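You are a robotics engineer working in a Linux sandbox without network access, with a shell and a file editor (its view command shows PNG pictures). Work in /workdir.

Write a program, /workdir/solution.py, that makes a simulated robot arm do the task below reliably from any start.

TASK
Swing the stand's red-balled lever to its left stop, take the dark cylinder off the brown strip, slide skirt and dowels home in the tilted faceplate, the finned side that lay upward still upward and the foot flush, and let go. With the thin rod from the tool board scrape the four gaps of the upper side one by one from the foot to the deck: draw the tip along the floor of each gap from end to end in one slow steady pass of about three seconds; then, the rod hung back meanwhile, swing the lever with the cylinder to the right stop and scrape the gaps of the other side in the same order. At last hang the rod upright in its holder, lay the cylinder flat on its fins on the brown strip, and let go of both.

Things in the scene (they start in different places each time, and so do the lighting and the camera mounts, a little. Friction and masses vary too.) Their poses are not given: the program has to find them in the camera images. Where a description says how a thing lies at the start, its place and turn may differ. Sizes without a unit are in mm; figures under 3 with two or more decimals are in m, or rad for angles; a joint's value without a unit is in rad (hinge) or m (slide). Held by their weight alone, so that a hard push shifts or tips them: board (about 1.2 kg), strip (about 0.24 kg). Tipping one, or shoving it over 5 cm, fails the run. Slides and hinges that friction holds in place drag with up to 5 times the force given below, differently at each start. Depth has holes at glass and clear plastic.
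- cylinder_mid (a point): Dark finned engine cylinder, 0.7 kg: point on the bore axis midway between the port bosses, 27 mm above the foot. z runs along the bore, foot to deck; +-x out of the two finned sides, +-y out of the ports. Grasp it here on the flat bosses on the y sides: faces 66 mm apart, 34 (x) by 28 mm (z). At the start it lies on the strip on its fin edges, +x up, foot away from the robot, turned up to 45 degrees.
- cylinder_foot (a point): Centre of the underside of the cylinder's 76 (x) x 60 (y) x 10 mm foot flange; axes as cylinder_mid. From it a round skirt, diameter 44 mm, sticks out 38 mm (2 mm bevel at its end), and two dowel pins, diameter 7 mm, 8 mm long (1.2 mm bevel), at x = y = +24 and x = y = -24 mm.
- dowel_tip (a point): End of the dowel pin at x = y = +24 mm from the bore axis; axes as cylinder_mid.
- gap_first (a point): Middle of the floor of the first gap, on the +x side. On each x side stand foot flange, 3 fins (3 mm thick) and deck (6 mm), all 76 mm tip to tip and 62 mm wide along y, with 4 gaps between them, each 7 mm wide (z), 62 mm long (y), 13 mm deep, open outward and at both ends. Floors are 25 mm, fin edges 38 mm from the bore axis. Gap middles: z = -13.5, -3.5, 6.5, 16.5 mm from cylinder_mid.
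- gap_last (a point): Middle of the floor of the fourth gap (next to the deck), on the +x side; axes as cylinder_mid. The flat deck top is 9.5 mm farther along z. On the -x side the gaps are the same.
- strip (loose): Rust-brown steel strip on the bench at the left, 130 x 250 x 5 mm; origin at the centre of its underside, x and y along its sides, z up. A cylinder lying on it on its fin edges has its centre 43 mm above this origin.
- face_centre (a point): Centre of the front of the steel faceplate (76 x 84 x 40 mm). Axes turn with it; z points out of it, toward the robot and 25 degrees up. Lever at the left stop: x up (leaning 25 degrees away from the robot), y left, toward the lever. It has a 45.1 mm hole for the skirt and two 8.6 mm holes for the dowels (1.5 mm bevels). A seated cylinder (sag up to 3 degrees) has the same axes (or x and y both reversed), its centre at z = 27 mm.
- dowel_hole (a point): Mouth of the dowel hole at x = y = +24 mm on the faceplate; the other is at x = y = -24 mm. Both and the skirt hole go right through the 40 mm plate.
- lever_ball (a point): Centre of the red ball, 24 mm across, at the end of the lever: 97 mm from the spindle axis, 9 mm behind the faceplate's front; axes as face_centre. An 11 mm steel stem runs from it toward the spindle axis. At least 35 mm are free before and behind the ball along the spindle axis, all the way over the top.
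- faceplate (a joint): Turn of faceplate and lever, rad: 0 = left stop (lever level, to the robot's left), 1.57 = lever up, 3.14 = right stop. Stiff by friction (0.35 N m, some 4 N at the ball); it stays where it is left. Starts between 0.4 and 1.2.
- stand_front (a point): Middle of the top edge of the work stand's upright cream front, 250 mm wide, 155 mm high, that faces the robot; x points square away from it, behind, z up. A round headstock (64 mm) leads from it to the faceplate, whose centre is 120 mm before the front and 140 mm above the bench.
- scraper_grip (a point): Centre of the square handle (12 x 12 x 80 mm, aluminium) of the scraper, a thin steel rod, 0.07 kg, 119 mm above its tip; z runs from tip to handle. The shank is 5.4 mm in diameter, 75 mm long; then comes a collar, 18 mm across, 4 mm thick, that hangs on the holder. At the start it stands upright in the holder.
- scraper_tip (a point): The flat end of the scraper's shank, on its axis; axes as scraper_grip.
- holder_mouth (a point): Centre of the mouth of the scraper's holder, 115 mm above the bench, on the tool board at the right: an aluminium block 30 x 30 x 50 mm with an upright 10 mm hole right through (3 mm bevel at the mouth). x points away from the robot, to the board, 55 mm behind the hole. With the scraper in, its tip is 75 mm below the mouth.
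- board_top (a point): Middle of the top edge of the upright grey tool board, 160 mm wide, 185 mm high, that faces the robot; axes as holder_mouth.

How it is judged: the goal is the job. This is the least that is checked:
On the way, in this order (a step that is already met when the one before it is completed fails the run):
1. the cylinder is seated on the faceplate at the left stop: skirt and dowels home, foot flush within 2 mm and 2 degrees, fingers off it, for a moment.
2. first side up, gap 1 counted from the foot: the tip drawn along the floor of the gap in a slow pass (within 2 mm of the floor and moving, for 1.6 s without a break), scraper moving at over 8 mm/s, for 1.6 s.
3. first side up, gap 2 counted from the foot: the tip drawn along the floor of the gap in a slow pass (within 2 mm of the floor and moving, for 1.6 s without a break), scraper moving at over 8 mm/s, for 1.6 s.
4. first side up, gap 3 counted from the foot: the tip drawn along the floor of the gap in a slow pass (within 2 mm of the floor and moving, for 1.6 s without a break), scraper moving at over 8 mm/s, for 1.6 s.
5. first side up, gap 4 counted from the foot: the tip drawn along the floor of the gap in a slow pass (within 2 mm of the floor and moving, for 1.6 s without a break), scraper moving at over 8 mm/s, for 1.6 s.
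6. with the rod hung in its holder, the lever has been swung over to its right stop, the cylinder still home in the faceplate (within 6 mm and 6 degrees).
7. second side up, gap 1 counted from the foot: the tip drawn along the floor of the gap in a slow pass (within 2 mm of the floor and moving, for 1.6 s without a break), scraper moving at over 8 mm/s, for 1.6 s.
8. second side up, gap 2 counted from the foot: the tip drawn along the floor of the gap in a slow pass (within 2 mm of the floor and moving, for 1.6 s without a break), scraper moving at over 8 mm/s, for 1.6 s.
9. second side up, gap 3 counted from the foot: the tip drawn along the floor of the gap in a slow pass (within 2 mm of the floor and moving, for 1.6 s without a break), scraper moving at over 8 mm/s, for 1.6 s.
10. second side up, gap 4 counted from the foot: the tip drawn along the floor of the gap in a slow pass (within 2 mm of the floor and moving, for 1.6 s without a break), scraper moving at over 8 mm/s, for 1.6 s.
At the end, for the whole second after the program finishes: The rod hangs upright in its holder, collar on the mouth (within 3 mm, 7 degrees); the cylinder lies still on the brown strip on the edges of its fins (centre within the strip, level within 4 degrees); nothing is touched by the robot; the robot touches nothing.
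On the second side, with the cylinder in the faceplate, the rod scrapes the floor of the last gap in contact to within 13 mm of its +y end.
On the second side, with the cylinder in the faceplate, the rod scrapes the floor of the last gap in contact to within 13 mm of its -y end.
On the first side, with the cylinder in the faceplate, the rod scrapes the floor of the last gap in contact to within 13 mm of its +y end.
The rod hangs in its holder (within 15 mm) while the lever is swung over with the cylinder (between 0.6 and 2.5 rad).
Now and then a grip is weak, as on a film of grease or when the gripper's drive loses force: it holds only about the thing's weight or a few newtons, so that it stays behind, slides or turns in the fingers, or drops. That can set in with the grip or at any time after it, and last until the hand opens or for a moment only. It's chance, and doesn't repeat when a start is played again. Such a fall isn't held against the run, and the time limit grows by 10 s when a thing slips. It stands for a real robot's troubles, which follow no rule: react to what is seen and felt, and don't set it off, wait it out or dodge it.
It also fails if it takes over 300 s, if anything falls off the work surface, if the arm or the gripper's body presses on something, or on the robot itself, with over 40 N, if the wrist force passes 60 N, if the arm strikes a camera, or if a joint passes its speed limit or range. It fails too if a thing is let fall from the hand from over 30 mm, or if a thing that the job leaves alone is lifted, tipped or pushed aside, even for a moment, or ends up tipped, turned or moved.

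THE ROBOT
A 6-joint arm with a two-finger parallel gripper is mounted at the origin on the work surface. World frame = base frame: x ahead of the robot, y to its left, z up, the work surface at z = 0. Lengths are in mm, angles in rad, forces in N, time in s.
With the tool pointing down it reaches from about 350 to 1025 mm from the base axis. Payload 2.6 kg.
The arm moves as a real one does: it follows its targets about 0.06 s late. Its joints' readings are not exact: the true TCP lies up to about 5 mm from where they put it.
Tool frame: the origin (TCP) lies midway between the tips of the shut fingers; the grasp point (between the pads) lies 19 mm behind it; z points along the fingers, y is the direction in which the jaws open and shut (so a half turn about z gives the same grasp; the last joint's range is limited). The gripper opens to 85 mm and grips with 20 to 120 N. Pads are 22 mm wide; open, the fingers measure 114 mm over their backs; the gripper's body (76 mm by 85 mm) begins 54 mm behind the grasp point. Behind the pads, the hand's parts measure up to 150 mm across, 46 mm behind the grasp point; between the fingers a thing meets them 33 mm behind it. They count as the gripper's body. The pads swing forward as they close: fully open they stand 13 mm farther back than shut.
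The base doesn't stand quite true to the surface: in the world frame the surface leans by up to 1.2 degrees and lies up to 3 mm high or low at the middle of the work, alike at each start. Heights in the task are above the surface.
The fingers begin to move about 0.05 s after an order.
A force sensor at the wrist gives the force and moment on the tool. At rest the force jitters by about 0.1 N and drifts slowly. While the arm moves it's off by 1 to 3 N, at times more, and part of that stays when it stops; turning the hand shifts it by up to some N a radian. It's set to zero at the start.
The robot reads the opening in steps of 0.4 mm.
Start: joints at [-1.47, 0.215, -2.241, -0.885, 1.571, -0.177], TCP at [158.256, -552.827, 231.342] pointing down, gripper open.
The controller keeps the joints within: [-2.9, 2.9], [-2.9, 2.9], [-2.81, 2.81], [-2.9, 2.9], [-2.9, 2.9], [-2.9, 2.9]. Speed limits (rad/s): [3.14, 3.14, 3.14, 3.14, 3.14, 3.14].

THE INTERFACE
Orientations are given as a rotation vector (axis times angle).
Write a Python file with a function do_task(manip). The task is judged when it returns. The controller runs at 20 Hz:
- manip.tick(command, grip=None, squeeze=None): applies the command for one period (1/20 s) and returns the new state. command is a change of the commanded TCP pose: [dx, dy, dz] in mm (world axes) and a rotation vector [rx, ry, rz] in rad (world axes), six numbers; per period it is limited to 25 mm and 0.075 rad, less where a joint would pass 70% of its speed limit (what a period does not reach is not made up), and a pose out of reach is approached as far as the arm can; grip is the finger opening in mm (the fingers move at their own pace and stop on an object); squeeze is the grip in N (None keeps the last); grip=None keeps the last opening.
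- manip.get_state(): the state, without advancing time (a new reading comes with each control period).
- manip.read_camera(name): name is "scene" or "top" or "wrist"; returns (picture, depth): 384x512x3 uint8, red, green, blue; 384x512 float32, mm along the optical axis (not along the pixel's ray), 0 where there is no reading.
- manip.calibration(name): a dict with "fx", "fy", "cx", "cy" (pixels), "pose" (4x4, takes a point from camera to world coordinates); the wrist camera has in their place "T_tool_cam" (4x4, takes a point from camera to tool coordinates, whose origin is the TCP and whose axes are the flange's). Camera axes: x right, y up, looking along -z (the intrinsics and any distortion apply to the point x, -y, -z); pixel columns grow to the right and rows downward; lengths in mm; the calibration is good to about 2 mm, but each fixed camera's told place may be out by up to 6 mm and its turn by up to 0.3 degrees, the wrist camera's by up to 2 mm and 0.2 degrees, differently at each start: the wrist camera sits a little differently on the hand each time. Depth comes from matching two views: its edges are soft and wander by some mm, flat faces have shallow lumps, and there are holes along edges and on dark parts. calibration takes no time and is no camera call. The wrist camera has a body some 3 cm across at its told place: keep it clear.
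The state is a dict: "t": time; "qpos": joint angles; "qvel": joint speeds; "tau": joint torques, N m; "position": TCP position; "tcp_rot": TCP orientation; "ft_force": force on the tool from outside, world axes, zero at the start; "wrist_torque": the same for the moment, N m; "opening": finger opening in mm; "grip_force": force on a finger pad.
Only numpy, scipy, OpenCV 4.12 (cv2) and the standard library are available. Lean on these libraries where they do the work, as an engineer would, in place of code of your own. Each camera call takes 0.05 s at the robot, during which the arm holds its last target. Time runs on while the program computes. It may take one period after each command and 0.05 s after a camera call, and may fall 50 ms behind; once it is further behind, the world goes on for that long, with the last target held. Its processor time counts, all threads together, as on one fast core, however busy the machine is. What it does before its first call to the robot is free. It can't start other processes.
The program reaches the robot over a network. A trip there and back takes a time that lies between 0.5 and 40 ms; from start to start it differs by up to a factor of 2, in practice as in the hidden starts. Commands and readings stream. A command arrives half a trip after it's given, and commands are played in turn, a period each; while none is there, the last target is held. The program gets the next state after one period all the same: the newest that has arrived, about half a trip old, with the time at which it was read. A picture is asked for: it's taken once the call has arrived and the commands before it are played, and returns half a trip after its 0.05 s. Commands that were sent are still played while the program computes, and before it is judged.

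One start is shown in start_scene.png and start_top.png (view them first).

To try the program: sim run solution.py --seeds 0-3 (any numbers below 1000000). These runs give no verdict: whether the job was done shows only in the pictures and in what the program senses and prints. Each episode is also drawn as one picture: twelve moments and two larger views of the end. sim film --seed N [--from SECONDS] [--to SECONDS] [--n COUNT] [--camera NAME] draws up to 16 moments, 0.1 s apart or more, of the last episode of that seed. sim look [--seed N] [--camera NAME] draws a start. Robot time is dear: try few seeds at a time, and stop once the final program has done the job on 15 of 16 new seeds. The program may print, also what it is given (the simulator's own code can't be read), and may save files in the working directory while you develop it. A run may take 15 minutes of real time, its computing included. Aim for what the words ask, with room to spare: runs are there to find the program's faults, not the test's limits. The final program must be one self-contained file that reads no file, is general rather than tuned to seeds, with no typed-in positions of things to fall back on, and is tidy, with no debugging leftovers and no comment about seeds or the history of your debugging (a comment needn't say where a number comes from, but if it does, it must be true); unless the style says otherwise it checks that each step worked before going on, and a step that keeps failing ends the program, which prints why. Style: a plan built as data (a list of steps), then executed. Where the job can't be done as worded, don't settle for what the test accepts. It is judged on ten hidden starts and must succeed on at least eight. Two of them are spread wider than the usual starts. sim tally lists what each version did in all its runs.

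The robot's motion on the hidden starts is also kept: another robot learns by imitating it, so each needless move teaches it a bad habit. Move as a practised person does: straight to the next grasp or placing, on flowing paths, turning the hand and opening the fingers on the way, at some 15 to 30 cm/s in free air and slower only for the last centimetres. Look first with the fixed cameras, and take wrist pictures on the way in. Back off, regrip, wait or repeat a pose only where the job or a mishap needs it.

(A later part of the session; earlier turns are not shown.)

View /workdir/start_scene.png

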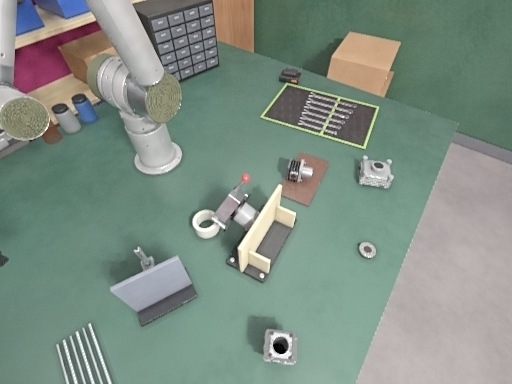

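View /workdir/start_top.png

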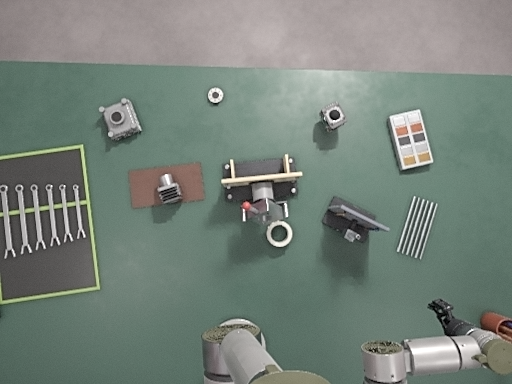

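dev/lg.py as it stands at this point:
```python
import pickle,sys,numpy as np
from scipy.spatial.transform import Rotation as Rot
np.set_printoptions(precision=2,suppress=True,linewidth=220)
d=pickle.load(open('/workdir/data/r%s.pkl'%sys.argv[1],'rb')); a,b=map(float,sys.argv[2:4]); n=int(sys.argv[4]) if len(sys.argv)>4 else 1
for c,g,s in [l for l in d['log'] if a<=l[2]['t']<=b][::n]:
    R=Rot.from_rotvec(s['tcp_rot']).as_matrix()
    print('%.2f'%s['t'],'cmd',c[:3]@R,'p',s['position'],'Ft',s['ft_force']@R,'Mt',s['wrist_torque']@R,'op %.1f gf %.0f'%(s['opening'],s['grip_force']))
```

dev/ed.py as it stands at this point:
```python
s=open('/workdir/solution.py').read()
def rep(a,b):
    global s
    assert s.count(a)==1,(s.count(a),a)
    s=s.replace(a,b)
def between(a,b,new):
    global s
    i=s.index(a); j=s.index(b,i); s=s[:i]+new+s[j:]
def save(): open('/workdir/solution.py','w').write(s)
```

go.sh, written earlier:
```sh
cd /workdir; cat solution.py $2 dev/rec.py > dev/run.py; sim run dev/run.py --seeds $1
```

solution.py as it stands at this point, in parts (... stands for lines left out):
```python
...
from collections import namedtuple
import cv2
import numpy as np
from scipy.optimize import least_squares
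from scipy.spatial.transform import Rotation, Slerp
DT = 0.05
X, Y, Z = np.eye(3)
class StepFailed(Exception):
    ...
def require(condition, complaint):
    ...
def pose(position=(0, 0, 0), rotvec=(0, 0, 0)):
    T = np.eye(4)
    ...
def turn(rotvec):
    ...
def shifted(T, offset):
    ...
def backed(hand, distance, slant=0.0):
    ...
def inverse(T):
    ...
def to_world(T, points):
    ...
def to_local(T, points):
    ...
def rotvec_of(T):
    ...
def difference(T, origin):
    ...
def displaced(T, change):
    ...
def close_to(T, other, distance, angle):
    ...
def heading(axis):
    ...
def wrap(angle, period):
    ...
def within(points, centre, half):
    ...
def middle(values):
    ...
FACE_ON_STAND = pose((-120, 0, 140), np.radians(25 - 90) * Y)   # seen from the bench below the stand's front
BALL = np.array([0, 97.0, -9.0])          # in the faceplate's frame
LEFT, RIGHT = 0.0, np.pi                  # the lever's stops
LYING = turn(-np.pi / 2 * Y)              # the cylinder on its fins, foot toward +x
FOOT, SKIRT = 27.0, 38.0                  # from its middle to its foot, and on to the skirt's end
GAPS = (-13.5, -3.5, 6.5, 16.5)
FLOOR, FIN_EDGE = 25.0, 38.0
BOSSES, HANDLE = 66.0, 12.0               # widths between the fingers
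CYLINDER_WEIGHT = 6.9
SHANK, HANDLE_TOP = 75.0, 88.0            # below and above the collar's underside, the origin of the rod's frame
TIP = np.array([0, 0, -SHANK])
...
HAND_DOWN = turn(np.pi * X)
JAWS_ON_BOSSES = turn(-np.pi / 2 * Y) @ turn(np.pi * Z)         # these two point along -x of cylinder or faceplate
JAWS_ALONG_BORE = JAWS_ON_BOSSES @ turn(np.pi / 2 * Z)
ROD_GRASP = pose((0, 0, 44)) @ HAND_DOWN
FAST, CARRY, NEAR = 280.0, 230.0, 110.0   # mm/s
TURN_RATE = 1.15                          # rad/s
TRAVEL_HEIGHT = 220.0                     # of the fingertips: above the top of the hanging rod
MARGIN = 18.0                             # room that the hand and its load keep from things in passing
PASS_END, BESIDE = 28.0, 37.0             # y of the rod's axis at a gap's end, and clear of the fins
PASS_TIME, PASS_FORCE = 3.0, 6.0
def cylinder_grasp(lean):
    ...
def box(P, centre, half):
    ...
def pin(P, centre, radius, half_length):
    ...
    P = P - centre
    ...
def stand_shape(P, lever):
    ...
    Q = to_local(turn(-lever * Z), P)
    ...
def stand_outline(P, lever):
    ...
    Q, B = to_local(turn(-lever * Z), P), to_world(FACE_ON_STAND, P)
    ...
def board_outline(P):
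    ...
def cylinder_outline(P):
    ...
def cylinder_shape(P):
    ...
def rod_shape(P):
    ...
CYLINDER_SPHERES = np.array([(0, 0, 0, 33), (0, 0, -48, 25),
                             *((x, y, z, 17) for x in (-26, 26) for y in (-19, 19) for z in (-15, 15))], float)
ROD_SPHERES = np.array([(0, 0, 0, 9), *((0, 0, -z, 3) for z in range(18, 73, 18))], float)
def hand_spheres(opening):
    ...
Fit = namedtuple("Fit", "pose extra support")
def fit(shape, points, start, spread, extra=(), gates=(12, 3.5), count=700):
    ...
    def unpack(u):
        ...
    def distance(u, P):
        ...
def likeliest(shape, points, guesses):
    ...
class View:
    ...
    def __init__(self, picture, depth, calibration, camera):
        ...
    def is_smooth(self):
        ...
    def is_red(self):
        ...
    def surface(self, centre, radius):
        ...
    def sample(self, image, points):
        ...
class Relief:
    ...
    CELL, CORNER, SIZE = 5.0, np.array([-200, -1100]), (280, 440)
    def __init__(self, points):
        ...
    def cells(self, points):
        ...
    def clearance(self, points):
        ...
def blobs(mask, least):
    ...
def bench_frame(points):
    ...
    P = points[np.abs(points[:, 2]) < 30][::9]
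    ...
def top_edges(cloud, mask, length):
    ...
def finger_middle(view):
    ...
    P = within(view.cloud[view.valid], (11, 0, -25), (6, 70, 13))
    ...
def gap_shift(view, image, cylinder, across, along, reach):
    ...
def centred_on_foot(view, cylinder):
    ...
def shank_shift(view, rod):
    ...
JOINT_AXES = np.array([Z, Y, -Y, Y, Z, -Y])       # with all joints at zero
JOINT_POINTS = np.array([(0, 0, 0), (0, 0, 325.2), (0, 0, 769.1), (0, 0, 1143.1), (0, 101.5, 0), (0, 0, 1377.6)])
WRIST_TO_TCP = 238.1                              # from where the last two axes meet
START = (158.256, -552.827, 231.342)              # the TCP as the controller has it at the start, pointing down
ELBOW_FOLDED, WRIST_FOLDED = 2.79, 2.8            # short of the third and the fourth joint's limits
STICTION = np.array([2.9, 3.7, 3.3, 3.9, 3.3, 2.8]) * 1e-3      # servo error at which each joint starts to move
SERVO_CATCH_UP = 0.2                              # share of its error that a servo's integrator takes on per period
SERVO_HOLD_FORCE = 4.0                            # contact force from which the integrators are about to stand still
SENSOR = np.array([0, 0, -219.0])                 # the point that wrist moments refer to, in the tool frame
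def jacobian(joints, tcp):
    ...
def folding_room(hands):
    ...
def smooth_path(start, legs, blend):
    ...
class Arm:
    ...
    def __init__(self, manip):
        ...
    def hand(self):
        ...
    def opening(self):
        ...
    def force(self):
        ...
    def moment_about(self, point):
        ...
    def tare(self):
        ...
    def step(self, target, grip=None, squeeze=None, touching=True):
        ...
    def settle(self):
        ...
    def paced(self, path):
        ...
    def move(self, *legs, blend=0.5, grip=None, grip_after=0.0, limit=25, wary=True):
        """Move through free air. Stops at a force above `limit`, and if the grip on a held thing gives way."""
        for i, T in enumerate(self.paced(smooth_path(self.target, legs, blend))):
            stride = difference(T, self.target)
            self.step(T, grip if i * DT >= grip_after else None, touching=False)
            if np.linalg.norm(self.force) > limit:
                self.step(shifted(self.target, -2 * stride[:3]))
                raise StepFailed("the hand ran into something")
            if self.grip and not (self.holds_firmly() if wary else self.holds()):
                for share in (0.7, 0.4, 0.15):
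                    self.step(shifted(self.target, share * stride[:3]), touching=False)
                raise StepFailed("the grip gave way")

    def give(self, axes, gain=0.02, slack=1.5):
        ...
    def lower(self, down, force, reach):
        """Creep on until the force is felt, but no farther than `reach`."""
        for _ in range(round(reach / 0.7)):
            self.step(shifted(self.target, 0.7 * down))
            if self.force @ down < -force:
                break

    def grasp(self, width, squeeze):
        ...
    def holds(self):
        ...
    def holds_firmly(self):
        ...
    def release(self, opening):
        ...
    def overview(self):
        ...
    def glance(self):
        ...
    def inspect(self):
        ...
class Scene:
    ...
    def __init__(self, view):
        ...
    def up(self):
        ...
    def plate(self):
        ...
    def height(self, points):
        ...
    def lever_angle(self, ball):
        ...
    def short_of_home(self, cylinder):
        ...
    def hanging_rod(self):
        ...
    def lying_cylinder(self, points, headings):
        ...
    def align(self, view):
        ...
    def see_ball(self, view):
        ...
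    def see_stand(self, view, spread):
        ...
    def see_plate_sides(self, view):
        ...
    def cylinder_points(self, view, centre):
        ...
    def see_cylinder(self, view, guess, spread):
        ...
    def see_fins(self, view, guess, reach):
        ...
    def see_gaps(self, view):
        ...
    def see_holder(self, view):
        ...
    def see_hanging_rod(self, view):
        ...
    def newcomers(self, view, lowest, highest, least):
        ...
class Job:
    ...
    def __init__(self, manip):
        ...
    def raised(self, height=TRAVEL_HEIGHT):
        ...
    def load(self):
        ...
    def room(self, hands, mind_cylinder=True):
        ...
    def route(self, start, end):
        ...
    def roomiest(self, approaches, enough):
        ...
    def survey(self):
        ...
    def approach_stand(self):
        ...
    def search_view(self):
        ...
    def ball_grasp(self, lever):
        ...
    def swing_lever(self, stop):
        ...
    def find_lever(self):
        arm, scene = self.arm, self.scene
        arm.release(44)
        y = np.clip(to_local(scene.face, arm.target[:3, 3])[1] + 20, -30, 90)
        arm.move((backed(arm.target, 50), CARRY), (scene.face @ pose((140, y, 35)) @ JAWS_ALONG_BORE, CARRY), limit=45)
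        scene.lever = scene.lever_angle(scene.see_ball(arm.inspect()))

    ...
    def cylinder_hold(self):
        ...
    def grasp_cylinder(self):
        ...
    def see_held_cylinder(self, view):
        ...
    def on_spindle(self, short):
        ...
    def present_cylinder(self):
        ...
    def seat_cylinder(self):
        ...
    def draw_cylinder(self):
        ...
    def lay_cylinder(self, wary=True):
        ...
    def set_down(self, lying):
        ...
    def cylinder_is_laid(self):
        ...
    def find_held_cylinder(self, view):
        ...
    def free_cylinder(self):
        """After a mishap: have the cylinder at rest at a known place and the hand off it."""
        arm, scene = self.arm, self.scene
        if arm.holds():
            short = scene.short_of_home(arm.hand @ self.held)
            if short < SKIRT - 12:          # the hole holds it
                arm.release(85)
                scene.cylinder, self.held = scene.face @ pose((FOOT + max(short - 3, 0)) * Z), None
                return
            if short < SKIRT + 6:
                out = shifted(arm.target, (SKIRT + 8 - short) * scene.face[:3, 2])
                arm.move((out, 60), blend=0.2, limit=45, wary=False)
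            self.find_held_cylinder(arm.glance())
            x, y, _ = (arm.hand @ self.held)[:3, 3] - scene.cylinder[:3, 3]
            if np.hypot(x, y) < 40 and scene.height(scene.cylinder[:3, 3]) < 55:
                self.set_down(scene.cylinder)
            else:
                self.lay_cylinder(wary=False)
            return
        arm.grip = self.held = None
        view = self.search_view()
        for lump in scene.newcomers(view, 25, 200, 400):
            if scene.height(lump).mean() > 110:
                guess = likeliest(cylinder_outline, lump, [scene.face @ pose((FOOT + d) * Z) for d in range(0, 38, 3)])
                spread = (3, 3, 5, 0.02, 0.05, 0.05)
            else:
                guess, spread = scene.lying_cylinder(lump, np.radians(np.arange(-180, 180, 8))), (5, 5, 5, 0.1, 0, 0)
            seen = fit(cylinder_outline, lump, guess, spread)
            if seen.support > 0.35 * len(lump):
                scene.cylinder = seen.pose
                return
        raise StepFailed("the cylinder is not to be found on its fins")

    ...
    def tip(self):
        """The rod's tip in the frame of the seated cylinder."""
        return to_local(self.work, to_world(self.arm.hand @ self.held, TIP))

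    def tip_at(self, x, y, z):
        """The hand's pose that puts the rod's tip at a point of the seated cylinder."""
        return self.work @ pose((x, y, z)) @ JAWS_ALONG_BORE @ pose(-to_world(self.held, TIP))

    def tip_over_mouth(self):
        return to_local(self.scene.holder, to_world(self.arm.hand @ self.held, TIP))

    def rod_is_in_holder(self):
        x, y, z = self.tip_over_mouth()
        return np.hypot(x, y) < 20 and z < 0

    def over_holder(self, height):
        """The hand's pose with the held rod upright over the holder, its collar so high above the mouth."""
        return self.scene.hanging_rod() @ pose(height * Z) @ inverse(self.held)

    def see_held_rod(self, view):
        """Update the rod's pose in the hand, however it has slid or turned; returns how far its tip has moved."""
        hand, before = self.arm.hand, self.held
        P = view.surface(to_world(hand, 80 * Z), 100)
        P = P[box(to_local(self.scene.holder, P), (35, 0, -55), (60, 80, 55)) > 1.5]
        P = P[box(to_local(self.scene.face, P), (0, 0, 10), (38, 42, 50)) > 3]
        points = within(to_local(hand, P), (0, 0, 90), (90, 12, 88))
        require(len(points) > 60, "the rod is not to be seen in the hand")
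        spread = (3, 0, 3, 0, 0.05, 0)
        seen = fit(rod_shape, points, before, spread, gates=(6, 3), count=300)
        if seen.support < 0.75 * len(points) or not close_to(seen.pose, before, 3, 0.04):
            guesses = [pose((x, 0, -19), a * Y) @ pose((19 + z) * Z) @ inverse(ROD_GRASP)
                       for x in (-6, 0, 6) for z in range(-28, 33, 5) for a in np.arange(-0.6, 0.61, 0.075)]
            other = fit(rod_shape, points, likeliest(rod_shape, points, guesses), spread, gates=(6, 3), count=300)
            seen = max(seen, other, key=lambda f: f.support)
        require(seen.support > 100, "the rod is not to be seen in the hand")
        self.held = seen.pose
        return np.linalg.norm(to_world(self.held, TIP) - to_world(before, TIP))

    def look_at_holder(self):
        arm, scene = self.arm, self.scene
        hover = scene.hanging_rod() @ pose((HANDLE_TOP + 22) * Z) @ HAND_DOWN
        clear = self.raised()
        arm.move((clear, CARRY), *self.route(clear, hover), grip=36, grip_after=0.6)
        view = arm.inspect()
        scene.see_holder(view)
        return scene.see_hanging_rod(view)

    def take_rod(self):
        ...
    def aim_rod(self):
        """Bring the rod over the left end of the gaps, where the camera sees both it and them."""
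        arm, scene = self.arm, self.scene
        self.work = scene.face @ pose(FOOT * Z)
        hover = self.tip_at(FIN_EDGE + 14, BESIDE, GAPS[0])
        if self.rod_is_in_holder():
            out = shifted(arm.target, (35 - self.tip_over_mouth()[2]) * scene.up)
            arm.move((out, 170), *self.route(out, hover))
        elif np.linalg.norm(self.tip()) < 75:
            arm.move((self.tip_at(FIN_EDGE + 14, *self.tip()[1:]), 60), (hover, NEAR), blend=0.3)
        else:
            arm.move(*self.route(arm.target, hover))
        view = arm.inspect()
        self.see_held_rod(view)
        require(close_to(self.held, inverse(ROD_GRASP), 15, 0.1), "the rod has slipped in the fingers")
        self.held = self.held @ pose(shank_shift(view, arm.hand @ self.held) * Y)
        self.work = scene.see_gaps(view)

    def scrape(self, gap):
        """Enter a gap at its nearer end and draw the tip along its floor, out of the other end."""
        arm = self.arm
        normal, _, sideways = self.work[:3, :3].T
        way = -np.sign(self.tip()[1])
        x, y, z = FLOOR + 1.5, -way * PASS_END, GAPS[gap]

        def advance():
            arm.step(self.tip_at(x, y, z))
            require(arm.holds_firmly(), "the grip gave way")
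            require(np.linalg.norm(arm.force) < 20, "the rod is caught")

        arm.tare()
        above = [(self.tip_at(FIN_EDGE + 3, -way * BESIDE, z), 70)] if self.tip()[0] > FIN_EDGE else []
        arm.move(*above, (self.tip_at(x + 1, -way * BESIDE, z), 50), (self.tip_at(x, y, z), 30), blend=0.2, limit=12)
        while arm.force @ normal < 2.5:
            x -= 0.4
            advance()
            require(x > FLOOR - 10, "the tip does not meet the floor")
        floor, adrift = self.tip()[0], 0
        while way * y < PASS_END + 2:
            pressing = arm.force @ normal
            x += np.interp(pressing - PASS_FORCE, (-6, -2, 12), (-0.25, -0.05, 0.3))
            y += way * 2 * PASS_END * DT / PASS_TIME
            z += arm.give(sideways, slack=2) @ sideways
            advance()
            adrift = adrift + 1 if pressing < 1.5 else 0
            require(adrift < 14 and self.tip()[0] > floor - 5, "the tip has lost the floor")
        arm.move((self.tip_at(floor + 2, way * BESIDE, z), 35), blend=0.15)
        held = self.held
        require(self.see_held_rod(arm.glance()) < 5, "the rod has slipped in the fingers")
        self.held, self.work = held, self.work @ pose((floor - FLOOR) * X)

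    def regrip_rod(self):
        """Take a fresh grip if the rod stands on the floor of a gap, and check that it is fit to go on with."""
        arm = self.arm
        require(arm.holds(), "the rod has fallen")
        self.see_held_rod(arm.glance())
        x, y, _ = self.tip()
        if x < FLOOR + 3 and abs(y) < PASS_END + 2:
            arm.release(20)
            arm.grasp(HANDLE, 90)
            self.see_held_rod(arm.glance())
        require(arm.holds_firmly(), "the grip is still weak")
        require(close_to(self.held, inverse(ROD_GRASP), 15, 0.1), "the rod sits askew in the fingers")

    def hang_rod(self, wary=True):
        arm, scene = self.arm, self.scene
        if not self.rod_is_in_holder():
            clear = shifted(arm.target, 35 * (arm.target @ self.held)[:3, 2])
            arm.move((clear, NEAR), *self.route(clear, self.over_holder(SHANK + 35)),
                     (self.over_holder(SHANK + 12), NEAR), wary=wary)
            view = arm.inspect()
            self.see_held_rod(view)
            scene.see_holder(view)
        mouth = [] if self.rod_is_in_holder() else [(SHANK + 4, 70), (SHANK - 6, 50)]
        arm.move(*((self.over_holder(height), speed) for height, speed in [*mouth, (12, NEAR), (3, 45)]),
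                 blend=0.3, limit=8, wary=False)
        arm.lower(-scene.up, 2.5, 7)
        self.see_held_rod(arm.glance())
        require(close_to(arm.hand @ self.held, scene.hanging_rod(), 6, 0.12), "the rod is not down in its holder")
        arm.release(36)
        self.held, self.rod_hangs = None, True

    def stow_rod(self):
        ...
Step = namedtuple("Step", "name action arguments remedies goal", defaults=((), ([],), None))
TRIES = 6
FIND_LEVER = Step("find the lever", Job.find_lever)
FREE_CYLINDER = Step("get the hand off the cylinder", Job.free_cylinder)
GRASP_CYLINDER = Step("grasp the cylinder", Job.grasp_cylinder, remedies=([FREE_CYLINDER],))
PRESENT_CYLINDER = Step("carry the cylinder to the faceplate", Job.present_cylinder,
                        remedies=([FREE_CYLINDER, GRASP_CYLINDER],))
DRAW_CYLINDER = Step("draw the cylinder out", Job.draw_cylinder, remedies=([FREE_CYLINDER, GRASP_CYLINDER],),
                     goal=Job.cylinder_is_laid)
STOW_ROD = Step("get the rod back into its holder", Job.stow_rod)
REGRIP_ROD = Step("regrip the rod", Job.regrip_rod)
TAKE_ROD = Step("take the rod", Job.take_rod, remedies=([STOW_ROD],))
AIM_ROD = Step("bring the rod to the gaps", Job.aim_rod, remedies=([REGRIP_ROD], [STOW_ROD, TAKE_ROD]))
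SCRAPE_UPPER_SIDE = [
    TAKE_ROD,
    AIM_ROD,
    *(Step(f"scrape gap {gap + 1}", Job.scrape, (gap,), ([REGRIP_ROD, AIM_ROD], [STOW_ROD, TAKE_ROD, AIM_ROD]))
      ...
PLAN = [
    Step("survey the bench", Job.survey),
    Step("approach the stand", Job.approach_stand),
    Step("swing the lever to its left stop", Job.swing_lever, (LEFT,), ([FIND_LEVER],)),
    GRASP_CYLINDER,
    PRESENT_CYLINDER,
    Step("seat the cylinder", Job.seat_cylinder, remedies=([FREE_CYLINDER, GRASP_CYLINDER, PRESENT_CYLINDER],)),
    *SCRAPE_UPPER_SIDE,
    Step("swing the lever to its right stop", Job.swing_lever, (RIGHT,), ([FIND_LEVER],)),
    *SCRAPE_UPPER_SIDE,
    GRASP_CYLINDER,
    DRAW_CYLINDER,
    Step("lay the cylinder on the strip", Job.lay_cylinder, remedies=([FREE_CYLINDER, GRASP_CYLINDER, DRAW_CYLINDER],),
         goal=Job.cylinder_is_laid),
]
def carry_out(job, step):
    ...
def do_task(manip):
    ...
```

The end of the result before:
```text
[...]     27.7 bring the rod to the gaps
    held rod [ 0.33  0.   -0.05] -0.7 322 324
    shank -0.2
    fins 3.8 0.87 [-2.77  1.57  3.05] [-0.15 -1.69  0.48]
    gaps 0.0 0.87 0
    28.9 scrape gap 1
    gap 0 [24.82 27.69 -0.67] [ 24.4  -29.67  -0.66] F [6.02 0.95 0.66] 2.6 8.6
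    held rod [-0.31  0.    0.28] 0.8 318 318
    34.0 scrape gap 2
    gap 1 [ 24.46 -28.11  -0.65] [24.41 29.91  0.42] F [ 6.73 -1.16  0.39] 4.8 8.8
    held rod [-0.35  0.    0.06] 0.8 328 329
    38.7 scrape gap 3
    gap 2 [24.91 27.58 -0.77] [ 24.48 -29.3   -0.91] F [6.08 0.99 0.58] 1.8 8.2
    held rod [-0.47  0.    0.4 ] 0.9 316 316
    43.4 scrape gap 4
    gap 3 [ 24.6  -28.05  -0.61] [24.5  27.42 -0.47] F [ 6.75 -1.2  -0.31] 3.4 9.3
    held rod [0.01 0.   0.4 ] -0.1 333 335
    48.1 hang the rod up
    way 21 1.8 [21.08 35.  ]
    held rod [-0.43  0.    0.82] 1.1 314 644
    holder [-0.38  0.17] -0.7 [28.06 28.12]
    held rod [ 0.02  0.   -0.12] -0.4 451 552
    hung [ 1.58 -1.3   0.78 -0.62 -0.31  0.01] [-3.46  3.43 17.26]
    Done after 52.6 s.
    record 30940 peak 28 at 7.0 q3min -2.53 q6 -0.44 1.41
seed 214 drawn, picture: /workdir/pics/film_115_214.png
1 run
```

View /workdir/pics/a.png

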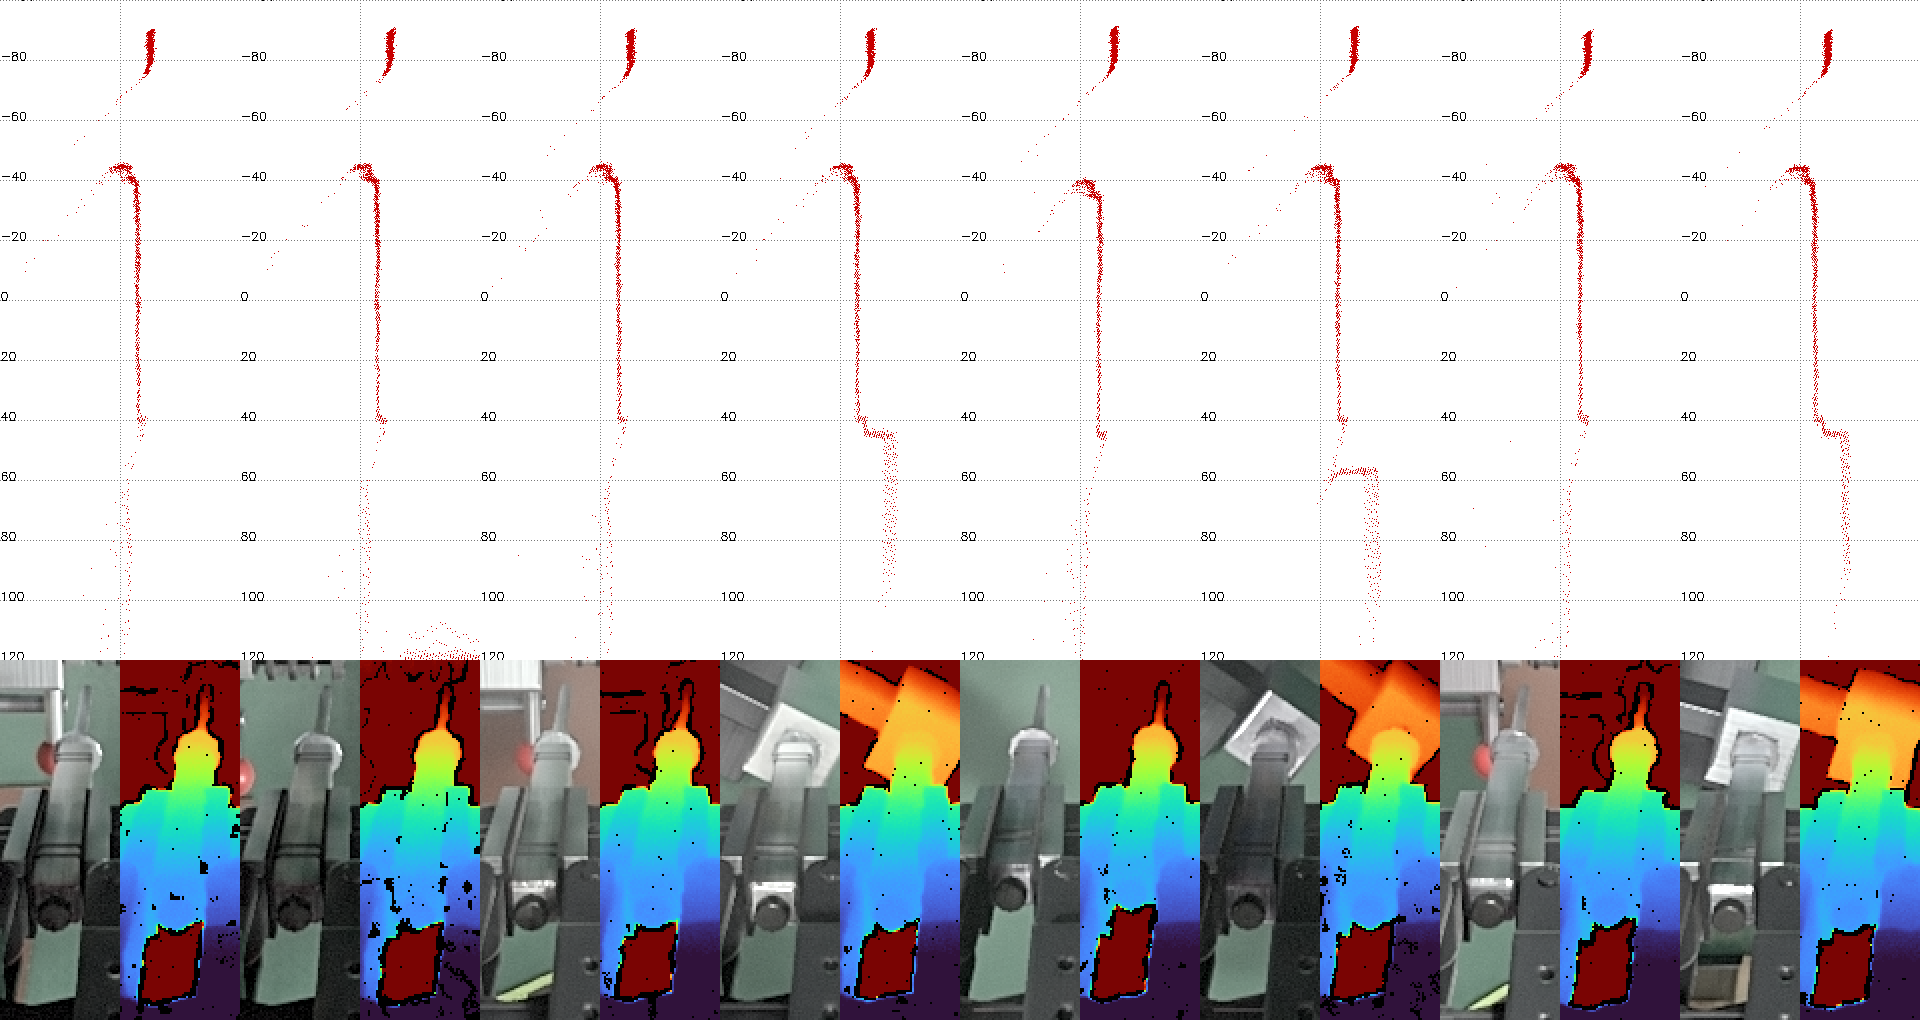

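```bash
cd /workdir/dev && python3 lg.py 30940 26.55 27.8 | awk '{print $1,$(NF-2),$NF}' | tr '\n' ';'; echo; cat > t14.py <<'E'
import sys,pickle,glob; sys.path.insert(0,'..')
from solution import *
np.set_printoptions(precision=1,suppress=True,linewidth=220)
def est(P):
    dx,dz,x,z=cv2.fitLine(P[:,::2].astype(np.float32),cv2.DIST_WELSCH,1.0,0.01,0.001).ravel()
    axis=pose((x,0,z),wrap(np.arctan2(dx,dz),np.pi)*Y)@HAND_DOWN@pose(-6*X)
    Q=to_local(axis,P); on=(abs(Q[:,0]-6)<1.5).sum(); Q=Q[abs(Q[:,0])<8]
    return axis@pose((np.percentile(Q[:,2],98)-HANDLE_TOP)*Z),on
for key in '30940 32866 65334 98137 70588 81882 41741 77673 18141 67640'.split():
    d=pickle.load(open(f'../data/r{key}.pkl','rb'))
    W=[p for p in d['pics'] if p[0]=='wrist']
    told=W[0][2]['T_tool_cam']; mount=shifted(told,-finger_middle(View(*W[0][1],W[0][2],told))*Y)
    o=[];n=[]
    for p,s in zip(W,d['snap']):
        if p[3]['opening']>14: continue
        H=pose(p[3]['position'],p[3]['tcp_rot']); v=View(*p[1],p[2],mount); P=within(v.cloud[v.valid],(0,0,-12),(50,4,58))
        P=P[box(to_local(s['holder'],to_world(H,P)),(35,0,-55),(60,80,55))>5]
        T,on=est(P); t=to_world(T,TIP); o.append('%.1f/%.1f'%(t[0],t[2]-119)); n.append((on,len(P)))
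    print(key,*o,'|',np.min(n,0),np.max(n,0))
E
python3 t14.py
```

```text
26.55 10.9 85;26.60 10.9 85;26.65 10.9 85;26.70 10.9 85;26.75 10.9 85;26.80 11.6 32;26.94 11.6 21;26.99 12.4 0;27.04 18.7 0;27.09 20.1 0;27.14 19.4 0;27.19 16.6 0;27.24 15.5 0;27.29 14.5 0;27.34 13.4 0;27.39 12.7 0;27.44 11.6 17;27.49 11.6 36;27.54 11.3 54;27.59 10.9 70;27.64 10.6 86;27.78 10.6 85;
30940 3.0/-1.2 1.6/-1.4 0.7/-2.5 0.7/-2.4 0.7/-2.6 1.0/-2.5 0.5/-2.4 0.9/-2.4 0.8/-2.4 0.3/-2.6 | [1130 1470] [1199 1522]
32866 2.4/-1.0 2.3/-0.8 2.2/-0.9 2.4/-1.0 2.1/-0.9 | [1169 1472] [1185 1487]
65334 3.1/-0.9 2.6/-0.8 3.2/-0.9 2.8/-0.8 3.1/-0.7 3.2/-0.9 3.2/-0.8 2.3/-1.0 2.7/-1.0 2.5/-0.8 2.8/-1.0 2.6/-0.9 2.7/-1.0 2.0/-0.8 | [1156 1466] [1190 1506]
98137 1.5/4.1 1.6/4.2 1.9/4.4 1.4/4.2 1.5/4.5 0.8/4.4 1.9/4.2 1.3/4.2 3.0/-0.5 2.6/-0.6 2.5/-0.4 2.8/-0.7 2.5/-0.6 2.8/-0.6 2.6/-0.5 | [ 999 1289] [1184 1497]
70588 3.3/-1.0 3.6/-0.8 3.6/-1.1 3.6/-0.9 3.6/-0.9 3.2/-0.9 3.5/-0.8 2.8/-1.6 -0.3/-1.2 2.8/-0.5 2.5/-0.6 2.8/-0.6 3.2/-0.5 2.8/-0.5 2.7/-0.4 2.2/-0.3 | [1155 1467] [1218 1520]
81882 2.2/-1.5 2.7/-1.8 2.5/-1.7 2.1/-1.7 2.3/-1.5 2.9/-1.8 2.5/-1.7 2.3/-1.4 3.5/-1.3 3.0/-1.2 2.8/-1.2 3.1/-1.3 3.1/-1.4 2.9/-1.2 | [1143 1466] [1184 1505]
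41741 3.6/-1.2 3.3/-1.1 4.0/-1.1 3.1/-0.9 3.4/-1.2 3.6/-1.0 3.2/-1.2 2.5/-1.3 2.5/-1.4 2.9/-1.4 2.9/-1.3 2.5/-1.4 2.8/-1.4 2.7/-1.4 | [1147 1472] [1183 1506]
77673 3.1/-0.9 3.7/-0.9 3.2/-0.8 3.3/-1.1 3.8/-0.9 3.6/-0.7 3.7/-0.9 3.4/-1.0 3.2/-1.0 3.1/-0.9 2.8/-1.0 3.1/-0.9 2.6/-1.0 3.2/-0.9 | [1163 1459] [1190 1519]
18141 3.6/-1.0 3.1/-1.0 2.9/-1.0 3.0/-1.0 2.7/-1.1 2.6/-1.0 3.0/-1.0 3.2/-1.1 2.9/-1.3 2.7/-1.0 2.7/-1.0 2.6/-1.1 2.8/-1.0 2.2/-1.1 | [1150 1443] [1189 1504]
67640 3.3/-0.2 1.8/-1.0 0.9/-2.9 1.1/-3.1 1.4/-2.9 | [1126 1383] [1164 1489]
```

```bash
cd /workdir/dev && python3 - <<'E'
s=open('t14.py').read()
s=s.replace("""    return axis@pose((np.percentile(Q[:,2],98)-HANDLE_TOP)*Z),on""","""    T=axis@pose((np.percentile(Q[:,2],98)-HANDLE_TOP)*Z)
    if sys.argv[1]=='f':
        f=fit(rod_shape,P,T,(3,0,3,0,.05,0),gates=(3,1.5),count=400); return f.pose,f.support
    Q=to_local(T,P); Q=within(Q,(6,0,43),(2.5,3,36)); a,b=np.polyfit(Q[:,2],Q[:,0]-6,1)
    return T@pose(b*X,a*Y),len(Q)""").replace("'%.1f/%.1f'%(t[0],t[2]-119)","'%.1f(%.1f)/%.1f'%(t[0],T[0,3],t[2]-119)")
open('t14.py','w').write(s)
E
python3 t14.py f | cut -c1-200; python3 t14.py p | cut -c1-200
```

```text
30940 0.6(0.4)/-0.5 -0.5(-0.2)/-0.7 -1.5(-0.7)/-1.8 -1.1(-0.5)/-1.8 -1.3(-0.6)/-1.8 -1.5(-0.7)/-1.7 -1.6(-0.7)/-1.7 -1.1(-0.6)/-1.8 -1.2(-0.5)/-1.7 -1.7(-0.8)/-1.7 | [1431 1470] [1490 1522]
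32866 0.9(0.3)/-0.1 0.8(0.2)/-0.2 0.5(0.1)/-0.1 0.1(-0.1)/-0.2 0.7(0.1)/-0.4 | [1433 1472] [1450 1487]
65334 1.3(0.6)/-0.1 0.8(0.4)/-0.2 1.2(0.5)/0.0 0.7(0.3)/-0.0 1.3(0.6)/-0.1 1.5(0.7)/0.1 1.5(0.7)/-0.1 0.3(-0.0)/-0.3 0.8(0.2)/-0.2 0.6(0.1)/-0.1 1.0(0.3)/-0.2 0.6(0.2)/-0.1 0.7(0.2)/-0.2 0.4(0.0)/-0.2
98137 -0.3(0.1)/5.0 -0.1(0.2)/5.1 -0.2(0.2)/4.9 -0.3(0.1)/5.1 -0.2(0.2)/5.0 -0.7(-0.0)/4.9 -0.3(0.1)/5.1 -0.6(0.0)/5.0 1.3(0.5)/0.1 1.0(0.4)/0.2 0.6(0.1)/0.1 1.3(0.5)/0.2 0.6(0.2)/0.1 1.2(0.5)/-0.1 0.
70588 1.5(1.0)/-0.2 1.7(1.1)/-0.1 1.3(0.9)/-0.2 1.9(1.2)/-0.2 1.9(1.2)/-0.1 1.1(0.9)/-0.1 1.7(1.1)/-0.3 1.5(0.7)/-0.9 -2.4(-1.1)/-0.5 1.0(-0.2)/0.2 0.3(-0.6)/0.3 1.0(-0.3)/0.3 1.4(-0.1)/0.2 0.7(-0.3)/
81882 0.2(0.4)/-0.8 0.8(0.7)/-0.9 0.5(0.6)/-0.9 0.2(0.5)/-1.0 0.3(0.5)/-0.9 0.7(0.7)/-0.9 0.8(0.7)/-1.0 0.7(0.5)/-0.7 1.1(0.7)/-0.6 0.7(0.6)/-0.6 0.7(0.6)/-0.6 1.1(0.8)/-0.5 1.0(0.7)/-0.5 1.0(0.7)/-0.
41741 1.9(1.2)/-0.4 1.3(0.9)/-0.3 2.2(1.3)/-0.4 1.4(0.9)/-0.3 1.7(1.0)/-0.4 1.5(0.9)/-0.3 1.3(0.9)/-0.4 1.0(0.8)/-0.6 0.7(0.6)/-0.6 1.0(0.8)/-0.7 0.9(0.8)/-0.6 0.9(0.7)/-0.5 1.2(0.9)/-0.6 0.7(0.7)/-0.
77673 1.5(0.9)/-0.2 1.8(1.0)/0.0 1.7(1.0)/-0.1 1.5(0.9)/-0.2 2.0(1.1)/-0.0 1.7(1.0)/-0.1 1.5(0.9)/-0.2 1.6(0.7)/-0.2 1.3(0.7)/-0.1 1.4(0.7)/-0.1 1.2(0.6)/-0.3 1.4(0.6)/-0.1 0.7(0.3)/-0.2 1.6(0.7)/-0.3
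18141 1.5(0.9)/-0.3 1.2(0.8)/-0.3 1.0(0.7)/-0.3 0.8(0.6)/-0.5 0.6(0.5)/-0.3 0.9(0.7)/-0.4 1.1(0.7)/-0.4 1.0(0.5)/-0.5 1.0(0.5)/-0.4 1.1(0.6)/-0.3 1.0(0.6)/-0.3 0.3(0.2)/-0.4 0.8(0.5)/-0.5 0.8(0.4)/-0.
67640 2.0(1.3)/0.4 0.5(0.6)/-0.5 -0.6(0.3)/-2.3 -0.6(0.2)/-2.5 -0.2(0.4)/-2.2 | [1365 1383] [1452 1489]
30940 0.6(0.4)/-1.2 -0.5(-0.2)/-1.4 -1.4(-0.6)/-2.5 -1.2(-0.5)/-2.4 -1.3(-0.6)/-2.6 -1.5(-0.6)/-2.5 -1.8(-0.8)/-2.4 -1.3(-0.6)/-2.4 -1.3(-0.6)/-2.4 -1.5(-0.7)/-2.6 | [ 670 1470] [ 690 1522]
32866 0.5(0.1)/-1.0 0.5(0.1)/-0.8 0.6(0.1)/-0.8 0.2(-0.0)/-1.0 0.4(0.0)/-0.8 | [ 680 1472] [ 700 1487]
65334 1.0(0.5)/-0.9 0.5(0.3)/-0.8 0.9(0.4)/-0.9 0.6(0.3)/-0.8 0.9(0.5)/-0.6 1.1(0.6)/-0.8 1.2(0.6)/-0.8 -0.1(-0.1)/-1.0 0.4(0.1)/-1.0 0.3(0.0)/-0.7 0.6(0.2)/-0.9 0.2(-0.0)/-0.9 0.5(0.1)/-0.9 -0.0(-0.1
98137 -0.5(0.1)/4.1 -0.4(0.1)/4.2 -0.5(0.1)/4.4 -0.6(0.1)/4.2 -0.5(0.1)/4.5 -1.3(-0.2)/4.4 -0.9(-0.1)/4.2 -0.8(-0.1)/4.2 1.2(0.5)/-0.5 0.7(0.3)/-0.6 0.3(0.1)/-0.3 0.8(0.3)/-0.7 0.2(0.1)/-0.6 0.6(0.3)/
70588 1.2(0.9)/-0.9 1.3(1.0)/-0.8 0.8(0.8)/-1.1 1.3(1.0)/-0.9 1.4(1.0)/-0.8 0.6(0.7)/-0.9 1.6(1.1)/-0.8 1.2(0.6)/-1.6 -2.7(-1.2)/-1.2 0.7(-0.3)/-0.5 0.2(-0.6)/-0.5 0.6(-0.4)/-0.5 1.0(-0.2)/-0.4 0.4(-0
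81882 0.2(0.5)/-1.5 0.4(0.6)/-1.8 0.6(0.7)/-1.7 -0.0(0.4)/-1.7 0.4(0.6)/-1.5 1.0(0.8)/-1.7 0.5(0.6)/-1.7 0.7(0.6)/-1.4 1.2(0.8)/-1.3 0.6(0.6)/-1.1 0.9(0.7)/-1.2 1.1(0.8)/-1.3 1.0(0.8)/-1.4 1.1(0.7)/-1
41741 1.7(1.1)/-1.1 1.1(0.9)/-1.0 2.0(1.3)/-1.0 0.9(0.8)/-0.9 1.4(0.9)/-1.1 1.6(1.0)/-1.0 0.8(0.7)/-1.2 0.7(0.7)/-1.3 0.6(0.6)/-1.4 1.0(0.8)/-1.4 0.9(0.8)/-1.3 0.5(0.6)/-1.3 0.8(0.7)/-1.3 0.4(0.6)/-1.
77673 1.2(0.8)/-0.8 1.7(1.1)/-0.9 1.5(0.9)/-0.8 1.1(0.8)/-1.0 2.0(1.1)/-0.8 1.9(1.1)/-0.7 1.3(0.8)/-0.9 1.4(0.7)/-1.0 1.3(0.6)/-0.9 1.2(0.6)/-0.9 0.6(0.3)/-0.9 1.2(0.6)/-0.9 0.5(0.3)/-1.0 1.4(0.7)/-0.
18141 1.6(0.9)/-1.0 1.0(0.7)/-1.0 1.0(0.7)/-1.0 0.9(0.7)/-1.0 0.8(0.6)/-1.1 0.6(0.5)/-0.9 0.9(0.6)/-1.0 1.0(0.6)/-1.1 0.8(0.4)/-1.2 1.0(0.5)/-1.0 0.7(0.4)/-1.0 0.2(0.2)/-1.1 0.9(0.5)/-1.0 0.3(0.2)/-1.
67640 1.6(1.1)/-0.2 0.4(0.6)/-1.0 -0.5(0.3)/-2.9 -0.6(0.3)/-3.1 -0.1(0.5)/-2.9 | [ 664 1383] [ 690 1489]
```

```bash
cd /workdir/dev && cp debug_solution.py ../solution.py && python3 - <<'E'
from ed import *
between('''        hand, before = self.arm.hand, self.held
        P = view.surface''','''    def look_at_holder''','''        hand, before = self.arm.hand, self.held
        slot = within(to_local(hand, view.cloud[view.valid]), (0, 0, -8), (55, 4, 62))      # between the fingers
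        slot = slot[board_outline(to_local(self.scene.holder, to_world(hand, slot))) > 4]
        require(len(slot) > 300, "the rod is not to be seen in the hand")
        # The handle's near face shows as a line, and the last points along that are the handle's top.
        dx, dz, x, z = cv2.fitLine(slot[:, ::2].astype(np.float32), cv2.DIST_WELSCH, 1, 0.01, 0.001).ravel()
        axis = pose((x, before[1, 3], z), wrap(np.arctan2(dx, dz), np.pi) * Y) @ HAND_DOWN @ pose(-HANDLE / 2 * X)
        along = within(to_local(axis, slot), (0, 0, 0), (8, 10, 200))[:, 2]
        seen = fit(rod_shape, slot, axis @ pose((np.percentile(along, 98) - HANDLE_TOP) * Z), (3, 0, 3, 0, 0.05, 0),
                   gates=(3, 1.5), count=400)
        print("held rod", (inverse(before) @ seen.pose)[:3, 3], np.degrees(rotvec_of(inverse(before) @ seen.pose))[1].round(1), seen.support, len(slot))  # DEBUG
        require(seen.support > 0.5 * len(slot), "the rod is not to be seen in the hand")
        self.held = seen.pose
        return np.linalg.norm(to_world(self.held, TIP) - to_world(before, TIP))

    def check_rod_straight(self, view):
        self.see_held_rod(view)
        require(close_to(self.held, inverse(ROD_GRASP), 15, 0.1), "the rod has slipped in the fingers")

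''')
rep('''        self.see_held_rod(view)
        require(close_to(self.held, inverse(ROD_GRASP), 15, 0.1), "the rod has slipped in the fingers")
        print("shank"''','''        self.check_rod_straight(view)
        print("shank"''')
between('''        self.see_held_rod(arm.glance())
        x, y, _ = self.tip()''','''    def hang_rod''','''        self.check_rod_straight(arm.glance())
        x, y, _ = self.tip()
        if x < FLOOR + 3 and abs(y) < PASS_END + 2:
            arm.release(20)
            arm.grasp(HANDLE, 90)
        require(arm.holds_firmly(), "the grip is still weak")

''')
rep("self.tip()[0] > floor - 5","self.tip()[0] > floor - 3")
between('''    def tip_over_mouth(''','''    def over_holder''','''    def tip_over_mouth(self):
        """The height of the rod's tip above the holder's mouth; infinite if it is somewhere else."""
        x, y, z = to_local(self.scene.holder, to_world(self.arm.hand @ self.held, TIP))
        return z if np.hypot(x, y) < 20 else np.inf

''')
rep('''        if self.rod_is_in_holder():
            out = shifted(arm.target, (35 - self.tip_over_mouth()[2]) * scene.up)''','''        if self.tip_over_mouth() < 20:
            out = shifted(arm.target, (35 - self.tip_over_mouth()) * scene.up)''')
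rep("        if not self.rod_is_in_holder():\n","        if self.tip_over_mouth() > -8:\n")
between('''        mouth = [] if''','''        arm.lower(-scene.up, 2.5''','''        height = SHANK + self.tip_over_mouth()
        stages = [(h, v) for h, v in ((SHANK + 4, 70), (SHANK - 5, 32), (12, NEAR), (3, 45)) if h < height]
        if stages:
            arm.move(*((self.over_holder(h), v) for h, v in stages), blend=0.3, limit=8, wary=False)
''')
rep('''            if self.force @ down < -force:
                break
''','''            if self.force @ down < -force:
                self.step(shifted(self.target, -down))      # the target was that far ahead of the hand
                break
''')
rep('''        for i, T in enumerate(self.paced(''','''        limit = max(limit, np.linalg.norm(self.force) + 5)      # so that it can back out of a contact
        for i, T in enumerate(self.paced(''')
rep("@ JAWS_ALONG_BORE, CARRY), limit=45)","@ JAWS_ALONG_BORE, CARRY))")
rep("blend=0.2, limit=45, wary=False)","blend=0.2, wary=False)")
save()
E
cp ../solution.py debug_solution.py; sed -n '/def hang_rod/,/^# -----/p' ../solution.py
cat > x5.py <<'E'
# first rod grasp is made with the hand tilted / shifted, and the program isn't told
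_n=[0]; _tr=Job.take_rod
def _take(job):
    global ROD_GRASP
    _n[0]+=1
    if _n[0]>1: return _tr(job)
    import zlib
    k=int(job.scene.face[0,3]*10)%2; a=(0.4,-0.4)[SIDE]
    keep=ROD_GRASP; ROD_GRASP=keep@pose(-19*Z)@turn(a*Y)@pose((19+SL)*Z); _tr(job); ROD_GRASP=keep
    # carry it to the gaps tilted as if it had swivelled there
    job.see_held_rod(job.arm.glance())
    print('tilted',np.degrees(rotvec_of(job.held@ROD_GRASP)))
PLAN[6]=PLAN[6]._replace(action=_take); PLAN[:]=PLAN[:9]
E
for k in 0 1; do printf "SIDE=$k; SL=$((k*8-4))\n" > x6.py; bash go.sh $((27+k)) "dev/x6.py dev/x5.py" > out$k.txt 2>&1; sed -n '2p;/take the rod/,$p' out$k.txt | cut -c1-150; done
```

```text
    def hang_rod(self, wary=True):
        arm, scene = self.arm, self.scene
        if self.tip_over_mouth() > -8:
            clear = shifted(arm.target, 35 * (arm.target @ self.held)[:3, 2])
            arm.move((clear, NEAR), *self.route(clear, self.over_holder(SHANK + 35)),
                     (self.over_holder(SHANK + 12), NEAR), wary=wary)
            view = arm.inspect()
            self.see_held_rod(view)
            scene.see_holder(view)
        height = SHANK + self.tip_over_mouth()
        stages = [(h, v) for h, v in ((SHANK + 4, 70), (SHANK - 5, 32), (12, NEAR), (3, 45)) if h < height]
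        if stages:
            arm.move(*((self.over_holder(h), v) for h, v in stages), blend=0.3, limit=8, wary=False)
        arm.lower(-scene.up, 2.5, 7)
        self.see_held_rod(arm.glance())
        print("hung", difference(arm.hand @ self.held, scene.hanging_rod()) * [1, 1, 1, 57, 57, 57], arm.force)  # DEBUG
        require(close_to(arm.hand @ self.held, scene.hanging_rod(), 6, 0.12), "the rod is not down in its holder")
        arm.release(36)
        self.held, self.rod_hangs = None, True

    def stow_rod(self):
        """After a mishap: have the rod hanging in its holder and the hand off it."""
        arm = self.arm
        if arm.holds():
            self.see_held_rod(arm.glance())
            self.hang_rod(wary=False)
            return
        arm.grip = self.held = None
        self.rod_hangs = self.look_at_holder() is not None
        require(self.rod_hangs, "the rod has fallen")


# ---------------------------------------------------------------- the plan
  peaks (forces smoothed over 0.04 s; joint_speed as a share of its limit): {'wrist_N': 21.46, 'joint_speed': 0.45}
    21.5 take the rod
    way 1 25.6 [46.33 45.  ]
    holder [-0.72 -5.97] 0.6 [27.62 28.66]
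    rod [-2.01 -0.58  0.  ] -40.8 225
    held rod [ 0.09 -0.   -0.06] -0.6 658 702
    tilted [ -0.   -22.33  -0.  ]
    26.5 bring the rod to the gaps
    way 30 0.1 [35.29 14.81]
    held rod [-0.1  -0.    0.13] -0.0 663 701
    29.0 s, could not bring the rod to the gaps: the rod has slipped in the fingers
    29.0 regrip the rod
    held rod [ 0.38 -0.   -0.17] -0.2 661 715
    29.1 s, could not regrip the rod: the rod has slipped in the fingers
    29.1 get the rod back into its holder
    held rod [ 0.15 -0.    0.09] -0.1 659 694
    way 1 7.3 [46.8 35. ]
    held rod [-0.43 -0.    0.1 ] 0.1 666 692
    holder [-0.71 -3.72] -0.6 [27.03 18.82]
    32.2 s, could not get the rod back into its holder: the hand ran into something
    32.2 get the rod back into its holder
    held rod [-0.14 -0.   -0.03] 0.2 662 697
    way 1 15.8 [33.75 35.  ]
    held rod [ 0.28 -0.   -0.05] -0.2 673 729
    holder [-3.11 -5.06] 0.0 [27.35 17.52]
    34.1 s, could not get the rod back into its holder: the hand ran into something
    34.1 get the rod back into its holder
    held rod [-0.25 -0.    0.05] 0.2 652 693
    way 1 16.0 [33.95 35.  ]
    held rod [-0.13 -0.   -0.06] 0.2 666 705
    holder [0.48 0.21] 0.2 [26.45 17.78]
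    36.0 s, could not get the rod back into its holder: the hand ran into something
    36.0 get the rod back into its holder
    held rod [ 0.02 -0.   -0.06] -0.1 658 683
    way 1 16.4 [34.4 35. ]
    held rod [ 0.24 -0.    0.1 ] -0.1 663 701
    holder [-0.56 -0.29] -0.1 [27.79 16.57]
    37.8 s, could not get the rod back into its holder: the hand ran into something
    Giving up: could not bring the rod to the gaps in 6 tries.
    record 16510 peak 23 at 34.1 q3min -2.46 q6 -0.18 1.92
seed 27 drawn, picture: /workdir/pics/film_116_27.png
1 run
  peaks (forces smoothed over 0.04 s; joint_speed as a share of its limit): {'wrist_N': 21.64, 'joint_speed': 0.37}
    17.1 take the rod
    way 1 26.8 [47.63 45.07]
    holder [-0.94 -6.43] -0.1 [28.17 28.5 ]
    rod [-1.67  0.3   0.  ] -57.9 244
    held rod [ 1.28 -0.   -0.41] -0.5 1993 2068
    tilted [-0.   23.45  0.  ]
    21.9 bring the rod to the gaps
    way 27 0.5 [35.11 15.64]
    held rod [-0.21 -0.    0.02] 0.2 2196 2257
    24.7 s, could not bring the rod to the gaps: the rod has slipped in the fingers
    24.7 regrip the rod
    held rod [ 0.11 -0.    0.15] -0.0 2182 2242
    24.9 s, could not regrip the rod: the rod has slipped in the fingers
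    24.9 get the rod back into its holder
    held rod [-0.15 -0.   -0.03] 0.1 2193 2230
    way 18 15.5 [48.68 35.  ]
    held rod [ 0.12 -0.    0.08] 0.0 2173 2217
    holder [0.26 0.04] -0.0 [28.51 28.74]
    held rod [ 0.03 -0.   -0.13] -0.1 2055 2090
    hung [ 0.63 -0.83 -0.33 -0.16 -0.1  -0.02] [ 0.15 -0.24 -0.55]
    29.6 take the rod
    way 1 20.7 [38.66 45.07]
    holder [-0.26  0.09] 0.1 [28.32 27.87]
    rod [-0.04 -0.96  0.  ] -2.0 420
    32.9 bring the rod to the gaps
    way 25 1.2 [35.49 15.53]
    held rod [-0.02 -0.    0.17] -0.2 1444 1483
    shank 0.1
    fins 3.4 0.87 [-1.64  1.16  2.53] [ 0.07 -1.44  0.36]
    gaps -0.3 0.77 0
    35.4 scrape gap 1
    gap 0 [24.3  27.87 -0.64] [ 23.52 -29.08  -0.27] F [6.1  1.34 0.84] 5.2 7.0
    held rod [-0.06 -0.    0.05] -0.0 1465 1514
    Done after 40.5 s.
    record 58492 peak 23 at 7.0 q3min -2.51 q6 -0.18 1.72
seed 28 drawn, picture: /workdir/pics/film_117_28.png
1 run
```

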